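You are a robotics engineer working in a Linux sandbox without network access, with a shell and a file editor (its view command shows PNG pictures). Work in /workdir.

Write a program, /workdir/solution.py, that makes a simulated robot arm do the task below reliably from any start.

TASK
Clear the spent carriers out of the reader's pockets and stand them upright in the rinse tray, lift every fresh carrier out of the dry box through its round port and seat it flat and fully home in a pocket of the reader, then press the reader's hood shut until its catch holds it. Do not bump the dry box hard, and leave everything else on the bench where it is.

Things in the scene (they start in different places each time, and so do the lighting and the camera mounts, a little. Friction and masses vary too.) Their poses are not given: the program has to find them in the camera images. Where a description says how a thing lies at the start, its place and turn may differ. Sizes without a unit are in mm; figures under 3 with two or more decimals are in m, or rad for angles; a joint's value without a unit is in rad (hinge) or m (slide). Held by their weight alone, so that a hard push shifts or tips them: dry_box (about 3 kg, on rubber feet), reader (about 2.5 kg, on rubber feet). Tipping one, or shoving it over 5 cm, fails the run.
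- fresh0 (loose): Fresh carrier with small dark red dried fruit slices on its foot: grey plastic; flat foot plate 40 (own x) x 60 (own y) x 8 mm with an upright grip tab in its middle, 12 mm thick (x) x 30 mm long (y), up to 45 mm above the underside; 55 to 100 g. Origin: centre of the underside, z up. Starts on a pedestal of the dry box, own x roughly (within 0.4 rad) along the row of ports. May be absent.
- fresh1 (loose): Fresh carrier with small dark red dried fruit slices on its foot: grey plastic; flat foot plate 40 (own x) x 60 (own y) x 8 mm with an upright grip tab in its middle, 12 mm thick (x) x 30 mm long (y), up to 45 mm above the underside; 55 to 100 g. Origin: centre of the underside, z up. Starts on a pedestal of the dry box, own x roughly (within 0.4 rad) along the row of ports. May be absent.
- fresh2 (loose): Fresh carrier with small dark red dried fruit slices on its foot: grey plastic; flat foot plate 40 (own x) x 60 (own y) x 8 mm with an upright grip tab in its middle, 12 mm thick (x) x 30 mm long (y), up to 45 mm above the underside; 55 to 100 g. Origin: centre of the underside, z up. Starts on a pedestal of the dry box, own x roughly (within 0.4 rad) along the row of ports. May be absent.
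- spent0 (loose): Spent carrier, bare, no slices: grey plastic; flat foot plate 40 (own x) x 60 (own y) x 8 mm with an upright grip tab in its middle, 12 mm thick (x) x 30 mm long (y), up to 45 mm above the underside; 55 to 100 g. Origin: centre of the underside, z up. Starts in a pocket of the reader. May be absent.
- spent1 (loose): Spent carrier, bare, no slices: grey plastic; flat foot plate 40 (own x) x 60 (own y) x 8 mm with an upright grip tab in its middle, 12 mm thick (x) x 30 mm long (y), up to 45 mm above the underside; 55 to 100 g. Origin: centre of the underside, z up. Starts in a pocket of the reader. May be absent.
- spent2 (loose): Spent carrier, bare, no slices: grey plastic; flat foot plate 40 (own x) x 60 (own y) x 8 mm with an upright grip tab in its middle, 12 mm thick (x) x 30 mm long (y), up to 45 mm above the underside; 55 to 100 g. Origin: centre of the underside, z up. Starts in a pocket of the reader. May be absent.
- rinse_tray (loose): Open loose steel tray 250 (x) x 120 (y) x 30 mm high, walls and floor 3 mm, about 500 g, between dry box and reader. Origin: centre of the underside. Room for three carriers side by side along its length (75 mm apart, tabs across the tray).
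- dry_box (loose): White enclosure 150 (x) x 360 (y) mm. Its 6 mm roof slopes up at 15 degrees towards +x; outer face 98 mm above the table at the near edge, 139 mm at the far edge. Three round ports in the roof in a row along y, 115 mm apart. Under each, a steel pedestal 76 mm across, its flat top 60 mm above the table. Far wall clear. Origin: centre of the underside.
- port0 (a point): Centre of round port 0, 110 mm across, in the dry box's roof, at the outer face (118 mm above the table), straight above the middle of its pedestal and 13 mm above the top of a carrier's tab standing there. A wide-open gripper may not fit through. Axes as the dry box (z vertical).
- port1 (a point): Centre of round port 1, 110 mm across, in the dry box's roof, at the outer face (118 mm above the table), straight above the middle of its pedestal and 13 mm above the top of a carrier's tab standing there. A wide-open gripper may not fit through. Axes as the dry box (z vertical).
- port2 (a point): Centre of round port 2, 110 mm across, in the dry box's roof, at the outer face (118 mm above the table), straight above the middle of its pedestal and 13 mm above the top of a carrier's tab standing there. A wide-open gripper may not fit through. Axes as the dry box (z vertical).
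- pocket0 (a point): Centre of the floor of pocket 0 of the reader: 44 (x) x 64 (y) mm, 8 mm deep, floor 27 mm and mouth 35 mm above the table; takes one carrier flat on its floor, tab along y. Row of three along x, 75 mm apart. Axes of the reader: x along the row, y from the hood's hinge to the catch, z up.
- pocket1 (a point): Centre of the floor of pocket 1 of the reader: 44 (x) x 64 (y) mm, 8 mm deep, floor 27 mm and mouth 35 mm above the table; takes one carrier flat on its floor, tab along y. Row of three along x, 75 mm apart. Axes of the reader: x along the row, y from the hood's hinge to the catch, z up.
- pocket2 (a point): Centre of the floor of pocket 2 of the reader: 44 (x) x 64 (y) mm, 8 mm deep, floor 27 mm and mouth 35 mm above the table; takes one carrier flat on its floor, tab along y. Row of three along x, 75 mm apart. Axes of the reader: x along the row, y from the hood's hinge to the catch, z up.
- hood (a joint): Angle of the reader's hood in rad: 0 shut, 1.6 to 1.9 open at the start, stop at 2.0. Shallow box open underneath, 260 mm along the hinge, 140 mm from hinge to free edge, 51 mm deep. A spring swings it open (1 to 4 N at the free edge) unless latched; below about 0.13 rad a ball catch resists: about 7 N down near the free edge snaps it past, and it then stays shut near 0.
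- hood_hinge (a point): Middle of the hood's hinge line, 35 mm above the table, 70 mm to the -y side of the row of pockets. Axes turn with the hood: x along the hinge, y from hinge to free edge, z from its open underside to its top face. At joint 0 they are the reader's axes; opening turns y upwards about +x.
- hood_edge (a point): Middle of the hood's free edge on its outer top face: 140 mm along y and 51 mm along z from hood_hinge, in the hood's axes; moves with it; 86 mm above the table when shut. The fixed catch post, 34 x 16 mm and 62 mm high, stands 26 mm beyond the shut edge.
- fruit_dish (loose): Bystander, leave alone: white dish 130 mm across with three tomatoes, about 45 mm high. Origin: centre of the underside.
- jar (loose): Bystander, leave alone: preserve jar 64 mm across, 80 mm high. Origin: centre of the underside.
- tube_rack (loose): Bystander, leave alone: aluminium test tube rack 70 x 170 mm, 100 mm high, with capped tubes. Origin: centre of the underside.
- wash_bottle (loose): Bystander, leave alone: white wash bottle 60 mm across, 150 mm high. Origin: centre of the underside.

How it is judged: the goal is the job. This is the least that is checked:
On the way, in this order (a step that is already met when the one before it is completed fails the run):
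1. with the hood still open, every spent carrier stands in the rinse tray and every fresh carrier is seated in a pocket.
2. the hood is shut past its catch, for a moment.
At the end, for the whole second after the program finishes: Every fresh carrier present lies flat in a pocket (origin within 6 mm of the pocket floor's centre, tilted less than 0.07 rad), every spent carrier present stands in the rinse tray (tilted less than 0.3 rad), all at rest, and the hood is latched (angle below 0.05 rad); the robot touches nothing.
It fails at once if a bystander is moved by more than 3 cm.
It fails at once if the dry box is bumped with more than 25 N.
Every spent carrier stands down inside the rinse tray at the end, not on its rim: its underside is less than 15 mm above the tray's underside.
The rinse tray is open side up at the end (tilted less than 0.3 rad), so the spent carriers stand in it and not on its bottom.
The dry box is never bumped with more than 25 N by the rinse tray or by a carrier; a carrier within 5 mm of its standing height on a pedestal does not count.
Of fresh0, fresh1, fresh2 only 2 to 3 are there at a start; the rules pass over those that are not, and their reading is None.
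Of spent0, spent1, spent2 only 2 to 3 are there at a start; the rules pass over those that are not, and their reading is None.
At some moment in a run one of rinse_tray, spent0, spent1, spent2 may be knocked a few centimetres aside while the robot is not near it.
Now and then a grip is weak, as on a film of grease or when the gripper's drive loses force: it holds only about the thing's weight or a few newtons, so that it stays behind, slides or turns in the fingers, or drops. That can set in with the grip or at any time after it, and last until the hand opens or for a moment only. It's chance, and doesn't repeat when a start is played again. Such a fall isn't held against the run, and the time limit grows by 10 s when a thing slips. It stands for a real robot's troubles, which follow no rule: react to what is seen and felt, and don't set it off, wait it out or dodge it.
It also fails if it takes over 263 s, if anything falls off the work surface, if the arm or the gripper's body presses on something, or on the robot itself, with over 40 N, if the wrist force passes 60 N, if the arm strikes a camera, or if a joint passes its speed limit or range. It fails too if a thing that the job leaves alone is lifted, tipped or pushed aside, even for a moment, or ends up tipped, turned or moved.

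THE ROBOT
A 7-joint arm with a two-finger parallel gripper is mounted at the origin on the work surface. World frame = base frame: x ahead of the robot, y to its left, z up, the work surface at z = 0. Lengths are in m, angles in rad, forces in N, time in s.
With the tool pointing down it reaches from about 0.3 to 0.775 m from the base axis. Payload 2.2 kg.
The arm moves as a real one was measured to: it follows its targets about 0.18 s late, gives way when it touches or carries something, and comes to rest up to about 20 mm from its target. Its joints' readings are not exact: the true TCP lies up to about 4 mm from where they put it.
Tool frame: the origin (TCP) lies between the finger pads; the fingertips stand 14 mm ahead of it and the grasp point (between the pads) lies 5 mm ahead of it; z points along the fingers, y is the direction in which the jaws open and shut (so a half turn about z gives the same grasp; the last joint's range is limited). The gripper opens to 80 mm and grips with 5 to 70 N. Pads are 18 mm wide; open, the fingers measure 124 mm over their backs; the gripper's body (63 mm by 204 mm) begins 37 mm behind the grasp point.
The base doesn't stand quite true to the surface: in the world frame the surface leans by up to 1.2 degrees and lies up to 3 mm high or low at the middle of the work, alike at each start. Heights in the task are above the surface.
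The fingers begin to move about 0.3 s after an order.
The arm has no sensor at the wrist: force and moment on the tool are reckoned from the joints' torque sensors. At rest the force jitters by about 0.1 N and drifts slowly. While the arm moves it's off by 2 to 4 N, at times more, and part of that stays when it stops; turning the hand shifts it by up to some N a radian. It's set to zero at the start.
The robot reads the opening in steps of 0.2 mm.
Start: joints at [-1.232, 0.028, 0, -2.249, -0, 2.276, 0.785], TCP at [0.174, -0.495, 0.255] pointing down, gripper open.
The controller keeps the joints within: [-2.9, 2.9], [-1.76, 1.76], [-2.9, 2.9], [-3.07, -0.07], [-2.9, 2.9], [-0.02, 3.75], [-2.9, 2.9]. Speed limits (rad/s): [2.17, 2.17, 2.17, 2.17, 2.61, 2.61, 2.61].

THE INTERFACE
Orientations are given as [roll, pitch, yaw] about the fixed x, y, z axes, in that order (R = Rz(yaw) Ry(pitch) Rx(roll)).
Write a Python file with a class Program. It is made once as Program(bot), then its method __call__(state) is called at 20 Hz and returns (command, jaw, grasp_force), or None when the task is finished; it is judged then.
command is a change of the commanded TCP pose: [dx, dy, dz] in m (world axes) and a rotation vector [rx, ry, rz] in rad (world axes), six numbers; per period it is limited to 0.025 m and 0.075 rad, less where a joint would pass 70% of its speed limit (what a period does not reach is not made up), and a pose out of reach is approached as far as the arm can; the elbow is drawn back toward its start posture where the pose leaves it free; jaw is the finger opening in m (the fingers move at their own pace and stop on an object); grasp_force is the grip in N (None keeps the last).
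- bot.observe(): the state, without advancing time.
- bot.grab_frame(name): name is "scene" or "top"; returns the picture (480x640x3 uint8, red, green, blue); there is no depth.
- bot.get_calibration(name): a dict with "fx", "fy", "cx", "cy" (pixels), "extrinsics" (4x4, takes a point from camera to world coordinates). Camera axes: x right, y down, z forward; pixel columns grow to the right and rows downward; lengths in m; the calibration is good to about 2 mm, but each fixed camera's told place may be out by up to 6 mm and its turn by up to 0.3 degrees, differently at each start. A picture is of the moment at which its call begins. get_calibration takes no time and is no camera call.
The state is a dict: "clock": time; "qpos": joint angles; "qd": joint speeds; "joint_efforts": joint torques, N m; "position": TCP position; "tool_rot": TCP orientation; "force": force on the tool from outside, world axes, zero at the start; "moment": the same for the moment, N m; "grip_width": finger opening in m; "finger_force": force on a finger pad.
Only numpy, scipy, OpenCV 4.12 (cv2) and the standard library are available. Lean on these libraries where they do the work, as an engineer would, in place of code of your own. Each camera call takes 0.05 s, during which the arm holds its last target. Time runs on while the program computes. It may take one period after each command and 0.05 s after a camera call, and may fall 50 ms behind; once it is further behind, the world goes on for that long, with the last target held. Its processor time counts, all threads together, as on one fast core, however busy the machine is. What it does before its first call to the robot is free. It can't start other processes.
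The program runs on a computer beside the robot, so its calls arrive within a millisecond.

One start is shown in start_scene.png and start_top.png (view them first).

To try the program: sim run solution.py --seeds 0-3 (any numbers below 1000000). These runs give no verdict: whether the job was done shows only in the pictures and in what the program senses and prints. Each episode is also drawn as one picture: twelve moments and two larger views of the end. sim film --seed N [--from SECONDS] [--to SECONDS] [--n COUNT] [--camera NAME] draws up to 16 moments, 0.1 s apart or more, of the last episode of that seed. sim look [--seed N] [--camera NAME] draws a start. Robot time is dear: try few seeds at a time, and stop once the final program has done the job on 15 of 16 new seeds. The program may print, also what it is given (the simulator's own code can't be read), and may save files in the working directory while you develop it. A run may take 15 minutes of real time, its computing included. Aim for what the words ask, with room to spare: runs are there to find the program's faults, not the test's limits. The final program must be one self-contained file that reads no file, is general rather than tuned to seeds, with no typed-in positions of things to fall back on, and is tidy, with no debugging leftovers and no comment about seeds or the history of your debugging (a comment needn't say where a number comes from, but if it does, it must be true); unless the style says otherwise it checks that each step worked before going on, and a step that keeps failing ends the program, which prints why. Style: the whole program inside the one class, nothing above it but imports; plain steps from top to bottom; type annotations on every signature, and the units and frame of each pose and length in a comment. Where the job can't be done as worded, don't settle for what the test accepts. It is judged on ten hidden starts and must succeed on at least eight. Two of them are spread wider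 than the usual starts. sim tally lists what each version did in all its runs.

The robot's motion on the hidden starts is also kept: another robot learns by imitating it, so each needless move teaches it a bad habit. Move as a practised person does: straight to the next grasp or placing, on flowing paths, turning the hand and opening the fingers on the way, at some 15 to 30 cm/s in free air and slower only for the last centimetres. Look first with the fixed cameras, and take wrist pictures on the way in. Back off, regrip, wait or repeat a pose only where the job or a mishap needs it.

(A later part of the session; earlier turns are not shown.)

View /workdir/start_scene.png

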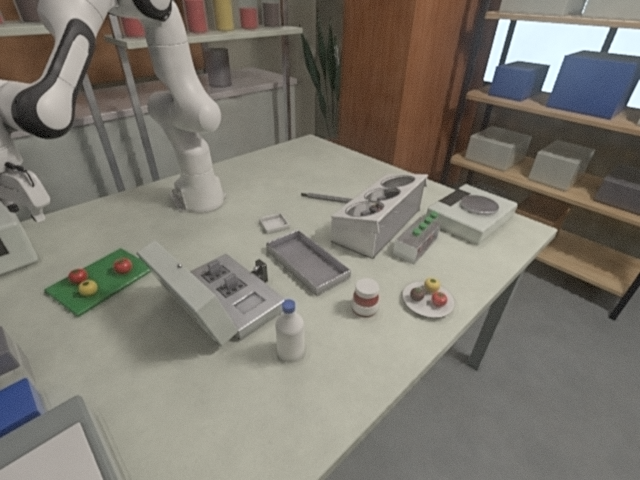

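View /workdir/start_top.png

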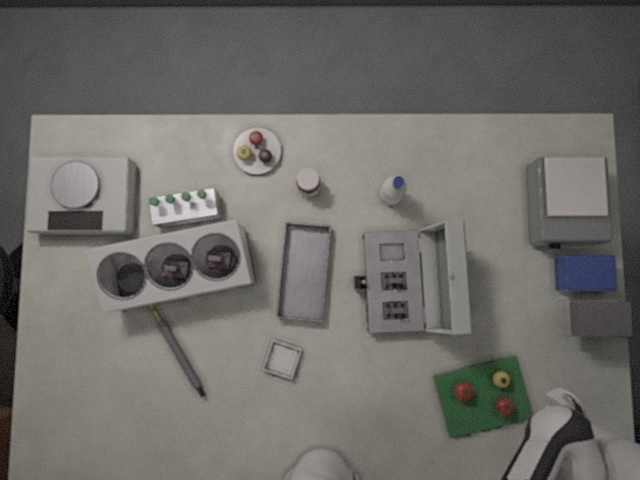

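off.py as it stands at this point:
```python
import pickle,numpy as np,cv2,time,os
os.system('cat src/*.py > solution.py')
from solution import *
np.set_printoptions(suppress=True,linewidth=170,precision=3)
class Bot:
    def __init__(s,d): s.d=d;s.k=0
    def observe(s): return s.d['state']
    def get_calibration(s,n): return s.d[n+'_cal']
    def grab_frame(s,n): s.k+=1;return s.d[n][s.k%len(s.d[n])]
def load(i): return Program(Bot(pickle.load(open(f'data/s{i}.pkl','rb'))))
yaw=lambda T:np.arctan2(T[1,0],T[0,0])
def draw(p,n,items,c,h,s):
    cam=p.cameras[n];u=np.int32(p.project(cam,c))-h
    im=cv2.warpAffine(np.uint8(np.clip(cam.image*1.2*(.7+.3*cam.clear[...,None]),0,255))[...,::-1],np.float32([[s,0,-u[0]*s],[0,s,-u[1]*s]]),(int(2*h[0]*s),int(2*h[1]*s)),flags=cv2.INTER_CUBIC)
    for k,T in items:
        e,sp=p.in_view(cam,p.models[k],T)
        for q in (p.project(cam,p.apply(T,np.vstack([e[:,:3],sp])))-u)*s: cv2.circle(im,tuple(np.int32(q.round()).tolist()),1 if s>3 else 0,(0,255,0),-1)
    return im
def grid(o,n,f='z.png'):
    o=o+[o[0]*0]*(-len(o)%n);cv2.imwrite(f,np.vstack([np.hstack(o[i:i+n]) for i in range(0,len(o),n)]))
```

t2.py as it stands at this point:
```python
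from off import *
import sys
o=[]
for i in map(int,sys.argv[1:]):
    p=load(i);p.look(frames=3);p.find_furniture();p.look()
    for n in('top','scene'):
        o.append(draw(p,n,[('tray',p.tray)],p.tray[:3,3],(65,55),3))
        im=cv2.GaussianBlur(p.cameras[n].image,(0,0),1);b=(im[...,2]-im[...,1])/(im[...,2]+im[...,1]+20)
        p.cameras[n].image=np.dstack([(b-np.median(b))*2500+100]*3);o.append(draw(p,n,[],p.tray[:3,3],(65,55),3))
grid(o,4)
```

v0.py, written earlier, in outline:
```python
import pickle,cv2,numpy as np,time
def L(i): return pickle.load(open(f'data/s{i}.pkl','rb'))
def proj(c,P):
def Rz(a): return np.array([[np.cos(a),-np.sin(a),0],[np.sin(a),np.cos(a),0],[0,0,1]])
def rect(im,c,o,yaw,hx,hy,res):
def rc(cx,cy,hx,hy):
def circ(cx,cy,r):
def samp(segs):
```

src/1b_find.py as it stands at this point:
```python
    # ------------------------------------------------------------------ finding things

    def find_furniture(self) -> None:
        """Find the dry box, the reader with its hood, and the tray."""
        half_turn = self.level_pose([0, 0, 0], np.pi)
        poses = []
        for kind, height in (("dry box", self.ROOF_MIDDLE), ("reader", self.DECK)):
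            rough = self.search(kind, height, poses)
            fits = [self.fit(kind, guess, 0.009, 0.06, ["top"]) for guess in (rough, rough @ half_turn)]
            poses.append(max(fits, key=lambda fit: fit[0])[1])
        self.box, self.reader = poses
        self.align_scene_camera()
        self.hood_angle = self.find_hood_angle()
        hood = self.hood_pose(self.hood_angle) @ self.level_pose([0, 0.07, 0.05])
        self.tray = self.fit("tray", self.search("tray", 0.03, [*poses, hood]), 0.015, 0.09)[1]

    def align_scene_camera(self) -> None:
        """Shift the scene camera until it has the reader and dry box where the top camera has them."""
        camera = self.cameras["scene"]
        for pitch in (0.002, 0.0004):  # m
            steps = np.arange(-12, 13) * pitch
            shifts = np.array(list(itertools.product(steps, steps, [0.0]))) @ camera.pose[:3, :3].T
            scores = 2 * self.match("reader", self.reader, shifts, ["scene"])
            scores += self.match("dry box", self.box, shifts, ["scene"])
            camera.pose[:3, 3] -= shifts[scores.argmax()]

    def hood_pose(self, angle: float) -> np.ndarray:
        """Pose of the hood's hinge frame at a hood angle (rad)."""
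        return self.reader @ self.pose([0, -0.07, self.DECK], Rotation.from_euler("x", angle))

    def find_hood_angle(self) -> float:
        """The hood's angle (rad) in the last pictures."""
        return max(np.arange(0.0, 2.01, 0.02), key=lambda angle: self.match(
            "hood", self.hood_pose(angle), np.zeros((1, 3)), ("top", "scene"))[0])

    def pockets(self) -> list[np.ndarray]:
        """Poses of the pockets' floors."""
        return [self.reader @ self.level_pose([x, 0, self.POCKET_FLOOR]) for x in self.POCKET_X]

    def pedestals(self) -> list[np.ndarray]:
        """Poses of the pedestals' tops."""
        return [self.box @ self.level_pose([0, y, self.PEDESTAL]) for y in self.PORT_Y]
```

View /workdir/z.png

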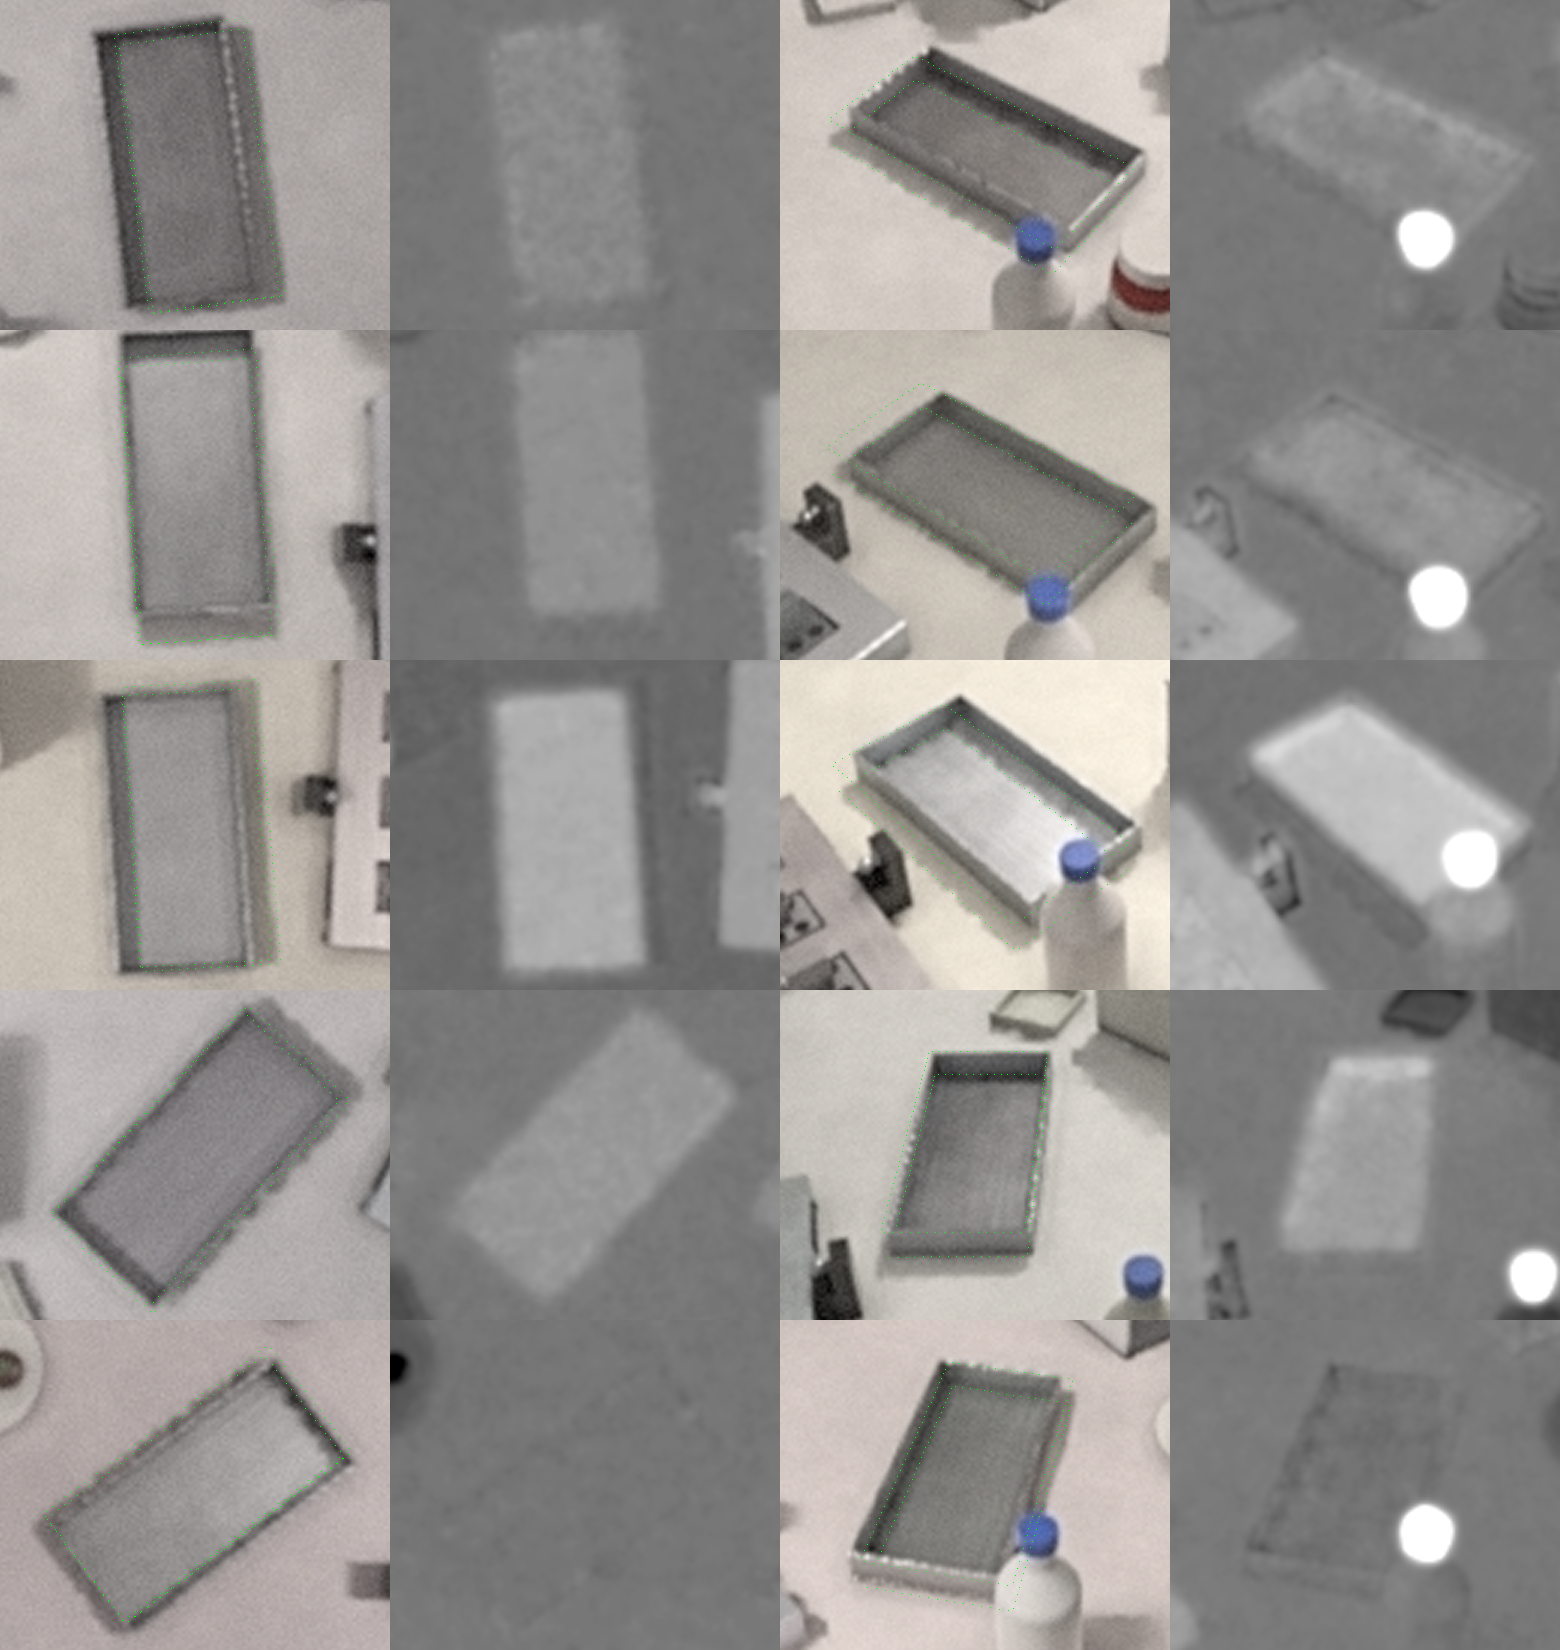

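```bash
cd /workdir; python3 - <<'E'
f='src/1b_find.py';s=open(f).read()
s=s.replace('''        self.tray = self.fit("tray", self.search("tray", 0.03, [*poses, hood]), 0.015, 0.09)[1]
''','''        self.tray = self.search("tray", 0.03, [*poses, hood])
        self.refind_tray()

    def refind_tray(self) -> None:
        """Follow the tray. From above its shadow looks like it, so the scene camera counts double."""
        self.tray = self.fit("tray", self.tray, 0.06, 0.2, ("top", "scene", "scene"))[1]
''');open(f,'w').write(s)
E
cat > t2.py <<'E'
from off import *
o=[]
for i in range(20):
    p=load(i);p.look(frames=3);p.find_furniture();p.look();t=time.time();p.refind_tray();t=time.time()-t
    print(i,'%.2f'%t,[(round(float(s),2),(1e3*p.difference(p.tray,T)[:2]).round()) for s,T in(p.fit('tray',p.tray,.04,.1,n) for n in(['top'],['scene'],['top','scene']))])
    o.append(draw(p,'scene',[('tray',p.tray)],p.tray[:3,3],(55,45),3.1))
grid(o,5)
E
python3 t2.py
cat > e4.txt <<'E'

import pickle
Base=Program
class Program(Base):
    def run(s):
        s.look(frames=3);s.find_furniture();s.start_control();s.jaw=0
        cam=s.cameras['top'];busy=(np.linalg.norm(cv2.GaussianBlur(cam.slope,(0,0),.7),axis=2)>.022)|(cam.clear==0)
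        D=cv2.distanceTransform(np.uint8(~busy),cv2.DIST_L2,3)
        spots=[s.apply(s.reader,[-.112,.03,.035]),s.apply(s.reader,[.112,.03,.035]),s.apply(s.tray,[0,0,.003])]
        yaws=[s.reader,s.reader,s.tray]
        for c in([.33,-.08],[.3,.3],[.7,-.2]):
            P=np.array([[c[0]+a,c[1]+b,0] for a in np.arange(-.03,.04,.01) for b in np.arange(-.1,.1,.01)]);d=s.sample(D,s.project(cam,P[None]))[0]
            if d.max()>36:spots.append(P[d.argmax()]);yaws.append(np.eye(4))
        fr=[]
        for P,Y in zip(spots,yaws):
            T=s.pose(P+[0,0,.014],Rotation.from_euler('xyz',[np.pi,0,np.pi/2+np.arctan2(Y[1,0],Y[0,0])]))
            yield from s.move(s.raised(s.goal,.25-s.goal[2,3]),.25)
            yield from s.move(s.raised(T,.25-T[2,3]),.27)
            yield from s.move(s.raised(T,.03),.15)
            h=yield from s.feel_down(s.raised(T,-.015),.025)
            yield from s.hold(.3,True)
            s.look(['top']);n=len(s.sightings);s.sight_wrist();fr.append((s.state,cam.image))
            print('TOUCH',h,*P[:2].round(3),*(1e3*s.difference(T,s.tcp)).round(1),(1e3*s.sightings[-1][2:]).round(1) if len(s.sightings)>n else None)
        for T in s.pedestals():
            sc,F=s.fit('fresh',T,.015,.6,['top'])
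            if sc<2.2:continue
            tilt=.07 if 'tilt' not in locals() else .14
            G=F@s.pose([0,0,.049-.07*tilt],Rotation.from_euler('y',-tilt)*Rotation.from_euler('xyz',[np.pi,0,np.pi/2]));s.jaw=.034
            yield from s.move(s.raised(s.goal,.2-s.goal[2,3]),.25)
            yield from s.move(s.raised(G,.2-G[2,3]),.27)
            yield from s.move(s.raised(G,.04),.15);yield from s.hold(.6)
            s.look(['top']);s.sight_wrist();G=s.displaced(G,s.hand_eye(G));fr.append((s.state,cam.image))
            h=yield from s.feel_down(G,.03)
            e=s.difference(G,s.tcp);s.jaw=0;yield from s.hold(.8,True);w=s.state['grip_width'];e2=s.difference(G,s.tcp);f=s.state['force']
            yield from s.move(s.raised(G,.015),.05,True);yield from s.hold(.8)
            print('GRASP',tilt,h,w,s.state['grip_width'],(1e3*e).round(1),(1e3*e2).round(1),f.round(1),(1e3*s.sightings[-1][2:]).round(1))
            yield from s.feel_down(s.raised(G,-.003),.03);s.jaw=.034;yield from s.hold(.7,True)
            h=yield from s.feel_down(s.raised(G,-.025),.015);print('  ROOF',h,(1e3*s.difference(G,s.tcp)).round(1),s.difference(T,F)[[0,1,5]].round(3))
        pickle.dump((fr,s.bot.get_calibration('top')),open('data/cap_%.4f.pkl'%s.box[0,3],'wb'))
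E
cat src/*.py e4.txt > exp4.py; sim run exp4.py --seeds 4-9
```

View /workdir/z.png

```text
0 0.26 [(2.2, array([  0., -18.])), (3.29, array([ 1., -0.])), (2.63, array([-1.,  1.]))]
1 0.24 [(2.68, array([ 15., -18.])), (3.81, array([0., 0.])), (3.01, array([-0.,  0.]))]
2 0.25 [(2.89, array([-1., -1.])), (2.46, array([ 0., -2.])), (2.59, array([-0., -0.]))]
3 0.22 [(2.42, array([-19., -25.])), (2.5, array([0., 0.])), (2.36, array([-1., -1.]))]
4 0.23 [(2.69, array([-1., -0.])), (2.46, array([1., 0.])), (2.55, array([-0., -0.]))]
5 0.23 [(2.36, array([ 4., -0.])), (2.96, array([-1.,  0.])), (2.52, array([0., 0.]))]
6 0.25 [(2.11, array([6., 0.])), (2.62, array([ 2., -1.])), (2.27, array([6., 0.]))]
7 0.23 [(2.92, array([-1.,  3.])), (2.54, array([ 1., -2.])), (2.65, array([0., 0.]))]
8 0.25 [(2.05, array([4., 3.])), (2.37, array([-1.,  0.])), (2.16, array([0., 0.]))]
9 0.26 [(2.58, array([-6., -0.])), (2.94, array([0., 0.])), (2.68, array([0., 0.]))]
10 0.28 [(2.26, array([ 16., -18.])), (2.99, array([0., 0.])), (2.41, array([1., 0.]))]
11 0.26 [(2.14, array([-9., -4.])), (1.99, array([ 0., -1.])), (2.01, array([-0.,  0.]))]
12 0.29 [(2.58, array([-10.,  -0.])), (2.07, array([ 1., -2.])), (2.0, array([-1.,  2.]))]
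13 0.27 [(2.54, array([-2., -2.])), (2.35, array([1., 2.])), (2.28, array([-1., -1.]))]
14 0.29 [(3.09, array([-12.,   5.])), (2.56, array([0., 1.])), (2.44, array([0., 0.]))]
15 0.29 [(2.71, array([ 1., -0.])), (2.41, array([-1.,  0.])), (2.51, array([0., 0.]))]
16 0.30 [(2.62, array([-2., 15.])), (2.43, array([-3.,  1.])), (2.31, array([ 1., -0.]))]
17 0.26 [(2.39, array([-1., -7.])), (2.62, array([ 8., -3.])), (2.34, array([-2., -4.]))]
18 0.29 [(2.33, array([-3., -0.])), (2.39, array([3., 0.])), (2.14, array([-1.,  0.]))]
19 0.27 [(2.7, array([-1., 19.])), (2.45, array([-0.,  0.])), (2.33, array([ 0., -0.]))]
seed 4: ran (34.98 s, 0.97 s of it while the program computed)
  peaks (forces smoothed over 0.04 s; joint_speed as a share of its limit): {'wrist_N': 15.93, 'joint_speed': 0.53}
  printed:
    TOUCH True 0.433 -0.239 0.4 -0.5 -3.9 -1.8 0.5 2.2 [-8.1  2.3]
    TOUCH True 0.657 -0.239 0.4 -0.5 -0.5 -0.9 -0.8 -3.4 [-10.6   1. ]
    TOUCH True 0.514 -0.041 0.9 -0.4 -2.2 -1.6 -1.7 1.4 [-7.5 -1.7]
    TOUCH True 0.3 -0.16 0.4 0.1 -5.6 -1.0 -2.1 -1.5 [-6.2  2.2]
    GRASP 0.07 False 0.012031 0.000454 [ 0.2 -0.3  0.7 -0.9 -0.6  1.2] [-0.   0.2  0.5  2.   1.9 -3.5] [8.6 2.3 3.7] [-3.7 -5.6]
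      ROOF False [ 1.1  0.7 -4.5  4.4 -8.  -4.3] [-0.001  0.002 -0.233]
seed 5: ran (38.71 s, 0.86 s of it while the program computed)
  peaks (forces smoothed over 0.04 s; joint_speed as a share of its limit): {'wrist_N': 16.67, 'joint_speed': 0.55}
  printed:
    TOUCH True 0.359 -0.313 0.3 -0.5 -5.2 -0.7 -0.4 1.7 [-4.8  4.6]
    TOUCH True 0.581 -0.342 0.2 -0.5 -2.0 -1.1 -0.7 -2.4 None
    TOUCH True 0.553 -0.091 0.9 -0.5 -1.9 -0.5 -1.3 -5.0 [-5.  -0.6]
    TOUCH True 0.3 -0.12 0.4 -0.0 -5.4 -0.8 -2.9 2.2 [-3.2  2.2]
    TOUCH True 0.34 0.24 0.4 0.2 -3.1 -0.5 -1.7 -8.6 [ 0.8 -4. ]
    GRASP 0.07 False 0.011803999999999999 0.011803999999999999 [ 0.2 -0.2  0.8  1.1  0.7  4.8] [ 0.3 -0.4  0.8  0.4  0.   2.9] [ 0.2 -7.4  0.5] [-1.9 -4.1]
      ROOF True [ 0.6 -0.1 -4.2  2.  -6.7 -1.1] [-0.     0.007 -0.283]
seed 6: ran (41.9 s, 0.95 s of it while the program computed)
  peaks (forces smoothed over 0.04 s; joint_speed as a share of its limit): {'wrist_N': 15.35, 'joint_speed': 0.63}
  printed:
    TOUCH True 0.369 -0.334 0.2 -0.6 -5.2 -1.1 0.2 2.5 [-4.3 -0.2]
    TOUCH True 0.592 -0.353 0.3 -0.5 -1.9 -1.1 -0.6 -3.1 [-4.8 -0.2]
    TOUCH True 0.624 -0.058 1.1 -0.5 -0.6 -1.2 -1.9 -1.5 [-5.7 -2.7]
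    TOUCH True 0.34 -0.12 0.4 0.0 -4.9 -0.8 -1.6 -1.4 [-4.4 -2.2]
    TOUCH True 0.72 -0.3 1.0 -0.2 1.8 2.8 1.8 1.5 [-5.5 -0.6]
    GRASP 0.07 False 0.012031 0.012031 [ 0.  -0.2  0.5 -0.2 -0.3  0.6] [ 0.6 -0.9  0.4 -0.4 -0.2 -5.9] [-5.5 -8.7  1.3] [-2.3 -7.4]
      ROOF False [ 2.6  2.4 -5.3  6.9 -8.3 -0.1] [-0.005 -0.006  0.   ]
seed 7: ran (43.36 s, 0.91 s of it while the program computed)
  peaks (forces smoothed over 0.04 s; joint_speed as a share of its limit): {'wrist_N': 16.86, 'joint_speed': 0.55}
  printed:
    TOUCH True 0.408 -0.261 0.3 -0.5 -4.3 -1.1 0.3 1.9 [-4.6 -0.6]
    TOUCH True 0.631 -0.255 0.3 -0.5 -1.0 -0.9 -0.8 -3.4 [-6.3 -0.8]
    TOUCH True 0.578 -0.062 0.8 -0.4 -1.4 -1.3 -1.2 0.8 [-5.8 -3.2]
    TOUCH True 0.3 -0.12 0.4 0.2 -5.4 -0.8 -3.0 -2.0 [-3.3 -2. ]
    GRASP 0.07 False 0.011576999999999999 0.011576999999999999 [-0.2  0.1  0.8  1.9  1.4 -5.1] [-0.5  0.4  0.5  1.   1.5 -3.2] [-3.7 -4.7  1.9] [-3.5 -8.3]
      ROOF True [ 0.1  0.4 -4.1  3.1 -6.  -1.3] [-0.004  0.001  0.283]
    GRASP 0.14 False 0.012258 0.012258 [ 0.  -0.4  0.9 -1.1 -0.7  1.6] [-0.2  0.3  1.9  1.6 -0.6 -2.3] [-5.5 -3.3 -1.1] [-3.5 -8.3]
      ROOF False [ 0.1  0.1 -4.1  3.7 -3.1 -0.7] [-0.006 -0.005 -0.333]
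seed 8: ran (43.04 s, 0.94 s of it while the program computed)
  peaks (forces smoothed over 0.04 s; joint_speed as a share of its limit): {'wrist_N': 15.05, 'joint_speed': 0.61}
  printed:
    TOUCH True 0.369 -0.317 0.3 -0.6 -5.1 -1.1 -0.1 2.1 None
    TOUCH True 0.586 -0.372 0.2 -0.6 -2.1 -2.4 0.2 -0.4 [-4.4 -1.1]
    TOUCH True 0.509 -0.074 1.0 -0.5 -2.5 -1.3 -2.4 -2.2 [-2.7 -4.3]
    TOUCH True 0.28 0.25 0.3 0.2 -3.9 -0.0 -2.5 -6.2 [ 2.2 -6.3]
    TOUCH True 0.74 -0.3 1.2 0.3 -0.5 -14.7 -1.7 0.1 None
    GRASP 0.07 False 0.011576999999999999 0.011576999999999999 [-1.3 -0.9  0.7  0.8  1.9 -3. ] [-0.9 -0.4  0.9  0.3  0.2 -5.3] [ 7.4 10.9  1.1] [ 0.1 -7.2]
      ROOF False [ 4.1  1.7 -4.1  3.7 -9.4 -0.4] [-0.001 -0.008 -0.167]
seed 9: ran (42.93 s, 0.93 s of it while the program computed)
  peaks (forces smoothed over 0.04 s; joint_speed as a share of its limit): {'wrist_N': 14.06, 'joint_speed': 0.58}
  printed:
    TOUCH True 0.431 -0.284 0.2 -0.7 -4.1 -0.4 -0.4 -2.9 [2.2 4.3]
    TOUCH True 0.654 -0.305 0.4 -0.3 -0.8 -1.1 -0.6 -3.2 None
    TOUCH True 0.527 -0.115 0.8 -0.4 -2.4 -0.9 -1.7 0.7 [2.8 1.4]
    TOUCH True 0.34 0.26 0.6 0.0 -3.0 -0.2 -1.7 -7.6 [ 7.7 -1.9]
    GRASP 0.07 False 0.011803999999999999 0.011803999999999999 [ 0.4  0.2  1.  -0.1  1.   2. ] [0.4 0.4 1.2 1.2 1.  0.6] [-6.7  1.5 -1.5] [ 3.7 -1.3]
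      ROOF True [-0.4 -0.1 -2.4  0.8 -1.4  0.3] [-0.009  0.004  0.15 ]
    GRASP 0.14 False 0.012031 0.012031 [ 0.9 -0.2  0.9 -1.5 -0.3  2.4] [ 0.9  0.   2.   0.5 -0.5 -0.5] [-7.8  1.6 -4.1] [ 6.3 -3.2]
      ROOF False [ 0.8  0.6 -2.5  3.1 -5.7 -1. ] [-0.003  0.004  0.183]
seed 4 drawn, picture: /workdir/pics/film_30_4.png
seed 5 drawn, picture: /workdir/pics/film_30_5.png
seed 6 drawn, picture: /workdir/pics/film_30_6.png
seed 7 drawn, picture: /workdir/pics/film_30_7.png
seed 8 drawn, picture: /workdir/pics/film_30_8.png
seed 9 drawn, picture: /workdir/pics/film_30_9.png
6 run
```

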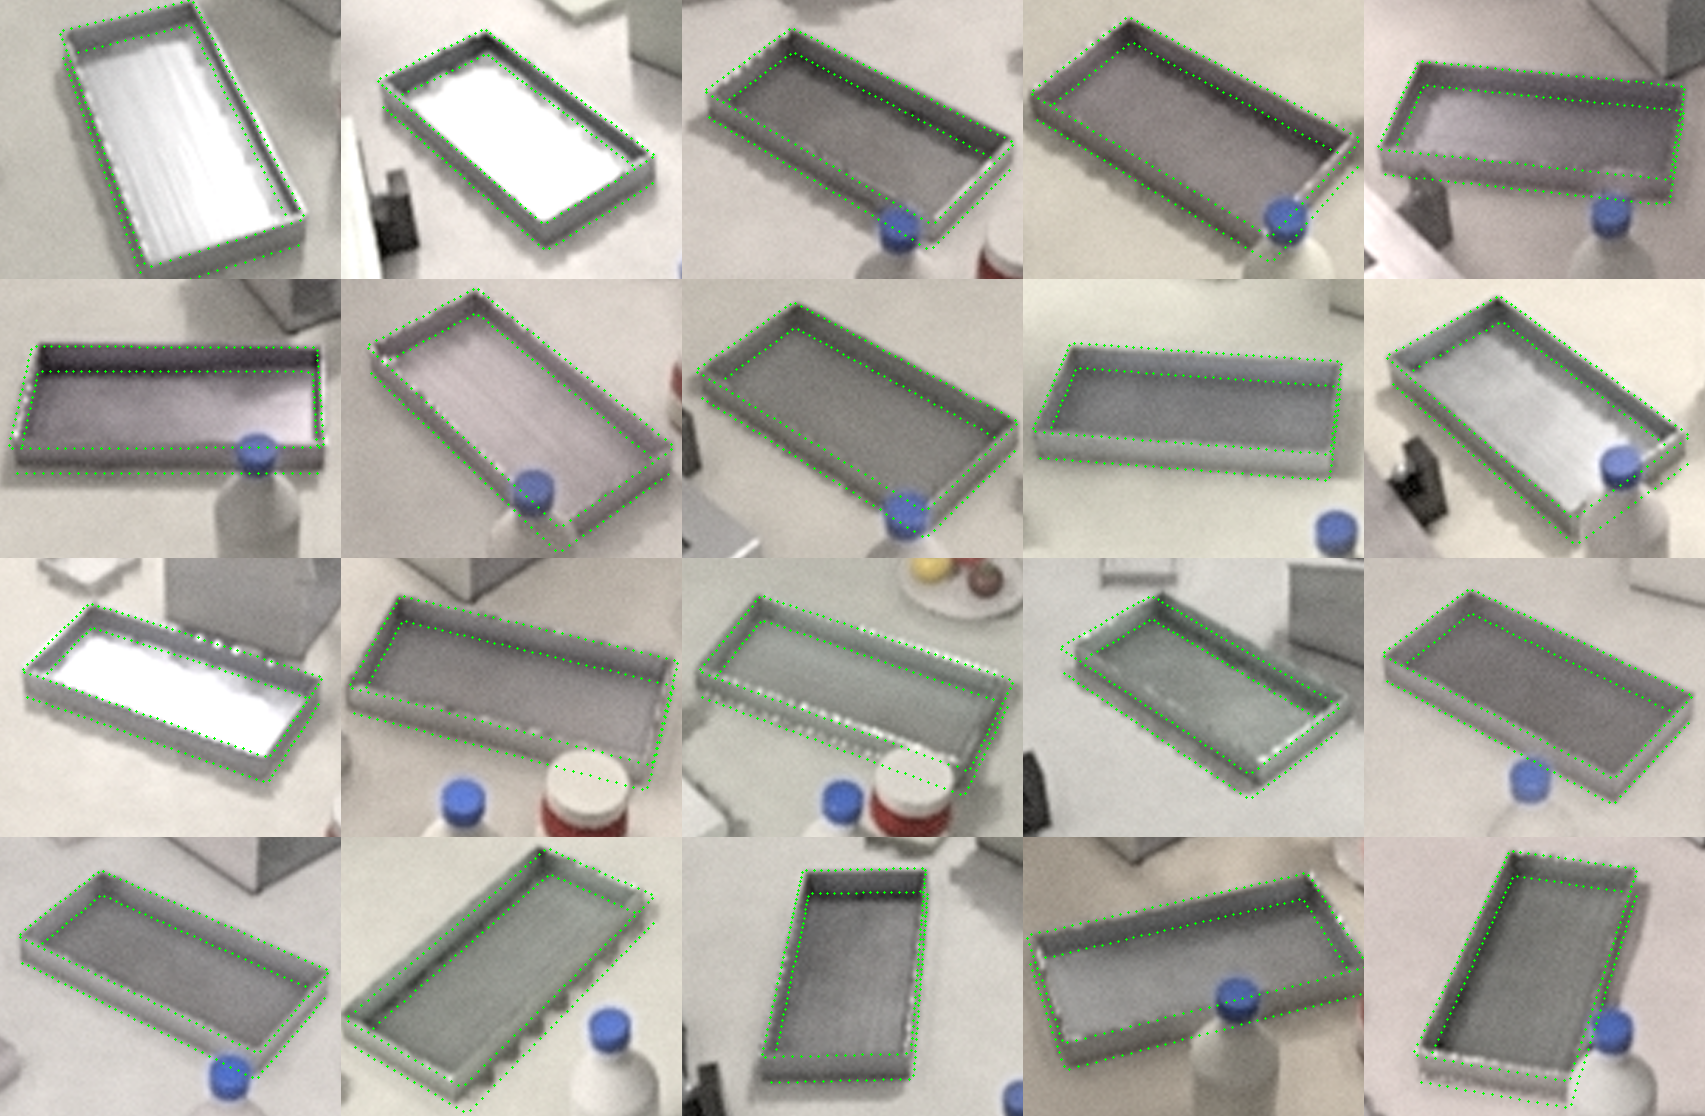

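```bash
cd /workdir; python3 - <<'E'
import numpy as np
A=np.array([[.433,-.239,-3.9],[.657,-.239,-.5],[.514,-.041,-2.2],[.3,-.16,-5.6],[.359,-.313,-5.2],[.581,-.342,-2],[.553,-.091,-1.9],[.3,-.12,-5.4],[.34,.24,-3.1],[.369,-.334,-5.2],[.592,-.353,-1.9],[.624,-.058,-.6],[.34,-.12,-4.9],[.408,-.261,-4.3],[.631,-.255,-1],[.578,-.062,-1.4],[.28,.25,-3.9],[.509,-.074,-2.5],[.654,-.305,-.8],[.34,.26,-3]])
X=np.c_[np.ones(len(A)),A[:,:2]];w=np.linalg.lstsq(X,A[:,2],rcond=None)[0];print(w,(A[:,2]-X@w).std())
E
cat > cap2.py <<'E'
import pickle,numpy as np,cv2,glob
from scipy.spatial.transform import Rotation as R
from scipy.optimize import least_squares
from v0 import proj
from off import grid
S=[pickle.load(open(f,'rb')) for f in sorted(glob.glob('data/cap_*'))]
for f in('exp1','exp2','exp3'):
    l,fr,c=pickle.load(open(f'data/{f}.pkl','rb'));S.append(([x[:2] for x in (fr[1:18:2] if f!='exp3' else fr[:3])],c['top']))
a=np.linspace(0,2*np.pi,72,endpoint=False);sp=np.c_[np.cos(a),np.sin(a),0*a];o=[];D=[]
for k,(fr,c) in enumerate(S):
  for st,im in fr:
    M=(R.from_euler('xyz',st['tool_rot'])*R.from_euler('z',np.pi/4-st['qpos'][6])).as_matrix();g=np.log(np.float32(im).mean(2)+10)
    P=lambda q:proj(c,(q+[0,0,-.28])@M.T+st['position']).astype(np.float32)
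    rm=lambda im,q:cv2.remap(im,P(q),None,cv2.INTER_LINEAR)
    C=np.array([[x,y,0] for x in np.arange(-.016,.016,.001) for y in np.arange(-.016,.016,.001)])
    c0=C[(rm(g,C[:,None]+sp*.034)-rm(g,C[:,None]+sp*.030)).mean(1).argmax()]
    r=np.arange(.028,.037,.0002);d=rm(g,c0+sp[:,None]*(r+.0015)[:,None])-rm(g,c0+sp[:,None]*(r-.0015)[:,None]);rim=c0+sp*r[d.argmax(1),None]
    D.append((k,c,M,st['position'],P(rim)))
    X,Y=np.meshgrid(*[np.linspace(-.05,.05,161)]*2);v=np.uint8(rm(np.float32(im),c0+np.stack([X,Y,0*X],-1)))[...,::-1].copy()
    for q in (rim-c0)[:,:2]*1600+80:v[int(q[1]+.5),int(q[0]+.5)]=(0,255,0)
    o.append(v)
grid(o,10)
def res(x):
    out=[]
    for k,c,M,p,uv in D:
        e=x[11+6*k:17+6*k];E=c['extrinsics'];ray=np.c_[(uv-[c['cx'],c['cy']])/c['fx'],np.ones(72)]@(R.from_rotvec(e[3:]).as_matrix()@E[:3,:3]).T@M
        O=(E[:3,3]+e[:3]-p)@M;z=x[2]+x[4]*np.cos(a)+x[5]*np.cos(2*a)+x[8]*np.sin(a)+x[9]*np.cos(3*a)
        q=O+ray*((z-O[2])/ray[:,2])[:,None]
        out.append((np.linalg.norm(q[:,:2]-x[:2],axis=1)-x[3]-x[6]*np.cos(2*a)-x[7]*np.cos(3*a)-x[10]*np.cos(4*a))/.001)
    return np.r_[np.arctan(np.concatenate(out)),x[11:]/np.tile([.003]*3+[.0025]*3,len(S))]
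x=np.zeros(11+6*len(S));x[2:4]=-.28,.032
r=least_squares(res,x,x_scale=.001);print(r.x[:11]*1e3);print(r.x[11:].reshape(-1,6)*1e3,r.x[11:].reshape(-1,6).mean(0)*1e3);f=r.fun[:72*len(D)].reshape(-1,72);print(f.std(),(f@sp[:,:2]/36).std(0))
E
python3 cap2.py
```

View /workdir/z.png

```text
[-9.09892853 14.21710889  3.98242368] 0.19334238341443075
[  -0.468    2.014 -278.873   32.755    8.548    0.76     0.402    0.412    0.879    0.278    0.168]
[[ 2.615 -2.018 -1.057  3.995  1.161 -2.281]
 [ 3.358  2.688  1.92  -0.265  2.171 -2.356]
 [-1.093  4.216 -1.983 -1.535  0.216  3.775]
 [ 1.063  0.094  4.14  -0.447 -1.98   5.288]
 [ 0.456  1.347  2.335 -2.169  0.476  5.023]
 [-5.449 -0.267 -0.325 -2.388  1.829  3.24 ]
 [-3.792 -0.972 -1.854 -0.351  1.306  3.774]
 [-1.272 -2.209 -3.041  1.928  5.136  0.598]
 [-1.038  0.841 -2.589  2.476  0.227  0.859]] [-0.573  0.413 -0.273  0.138  1.171  1.991]
0.4436431201295123 [0.098 0.135]
```

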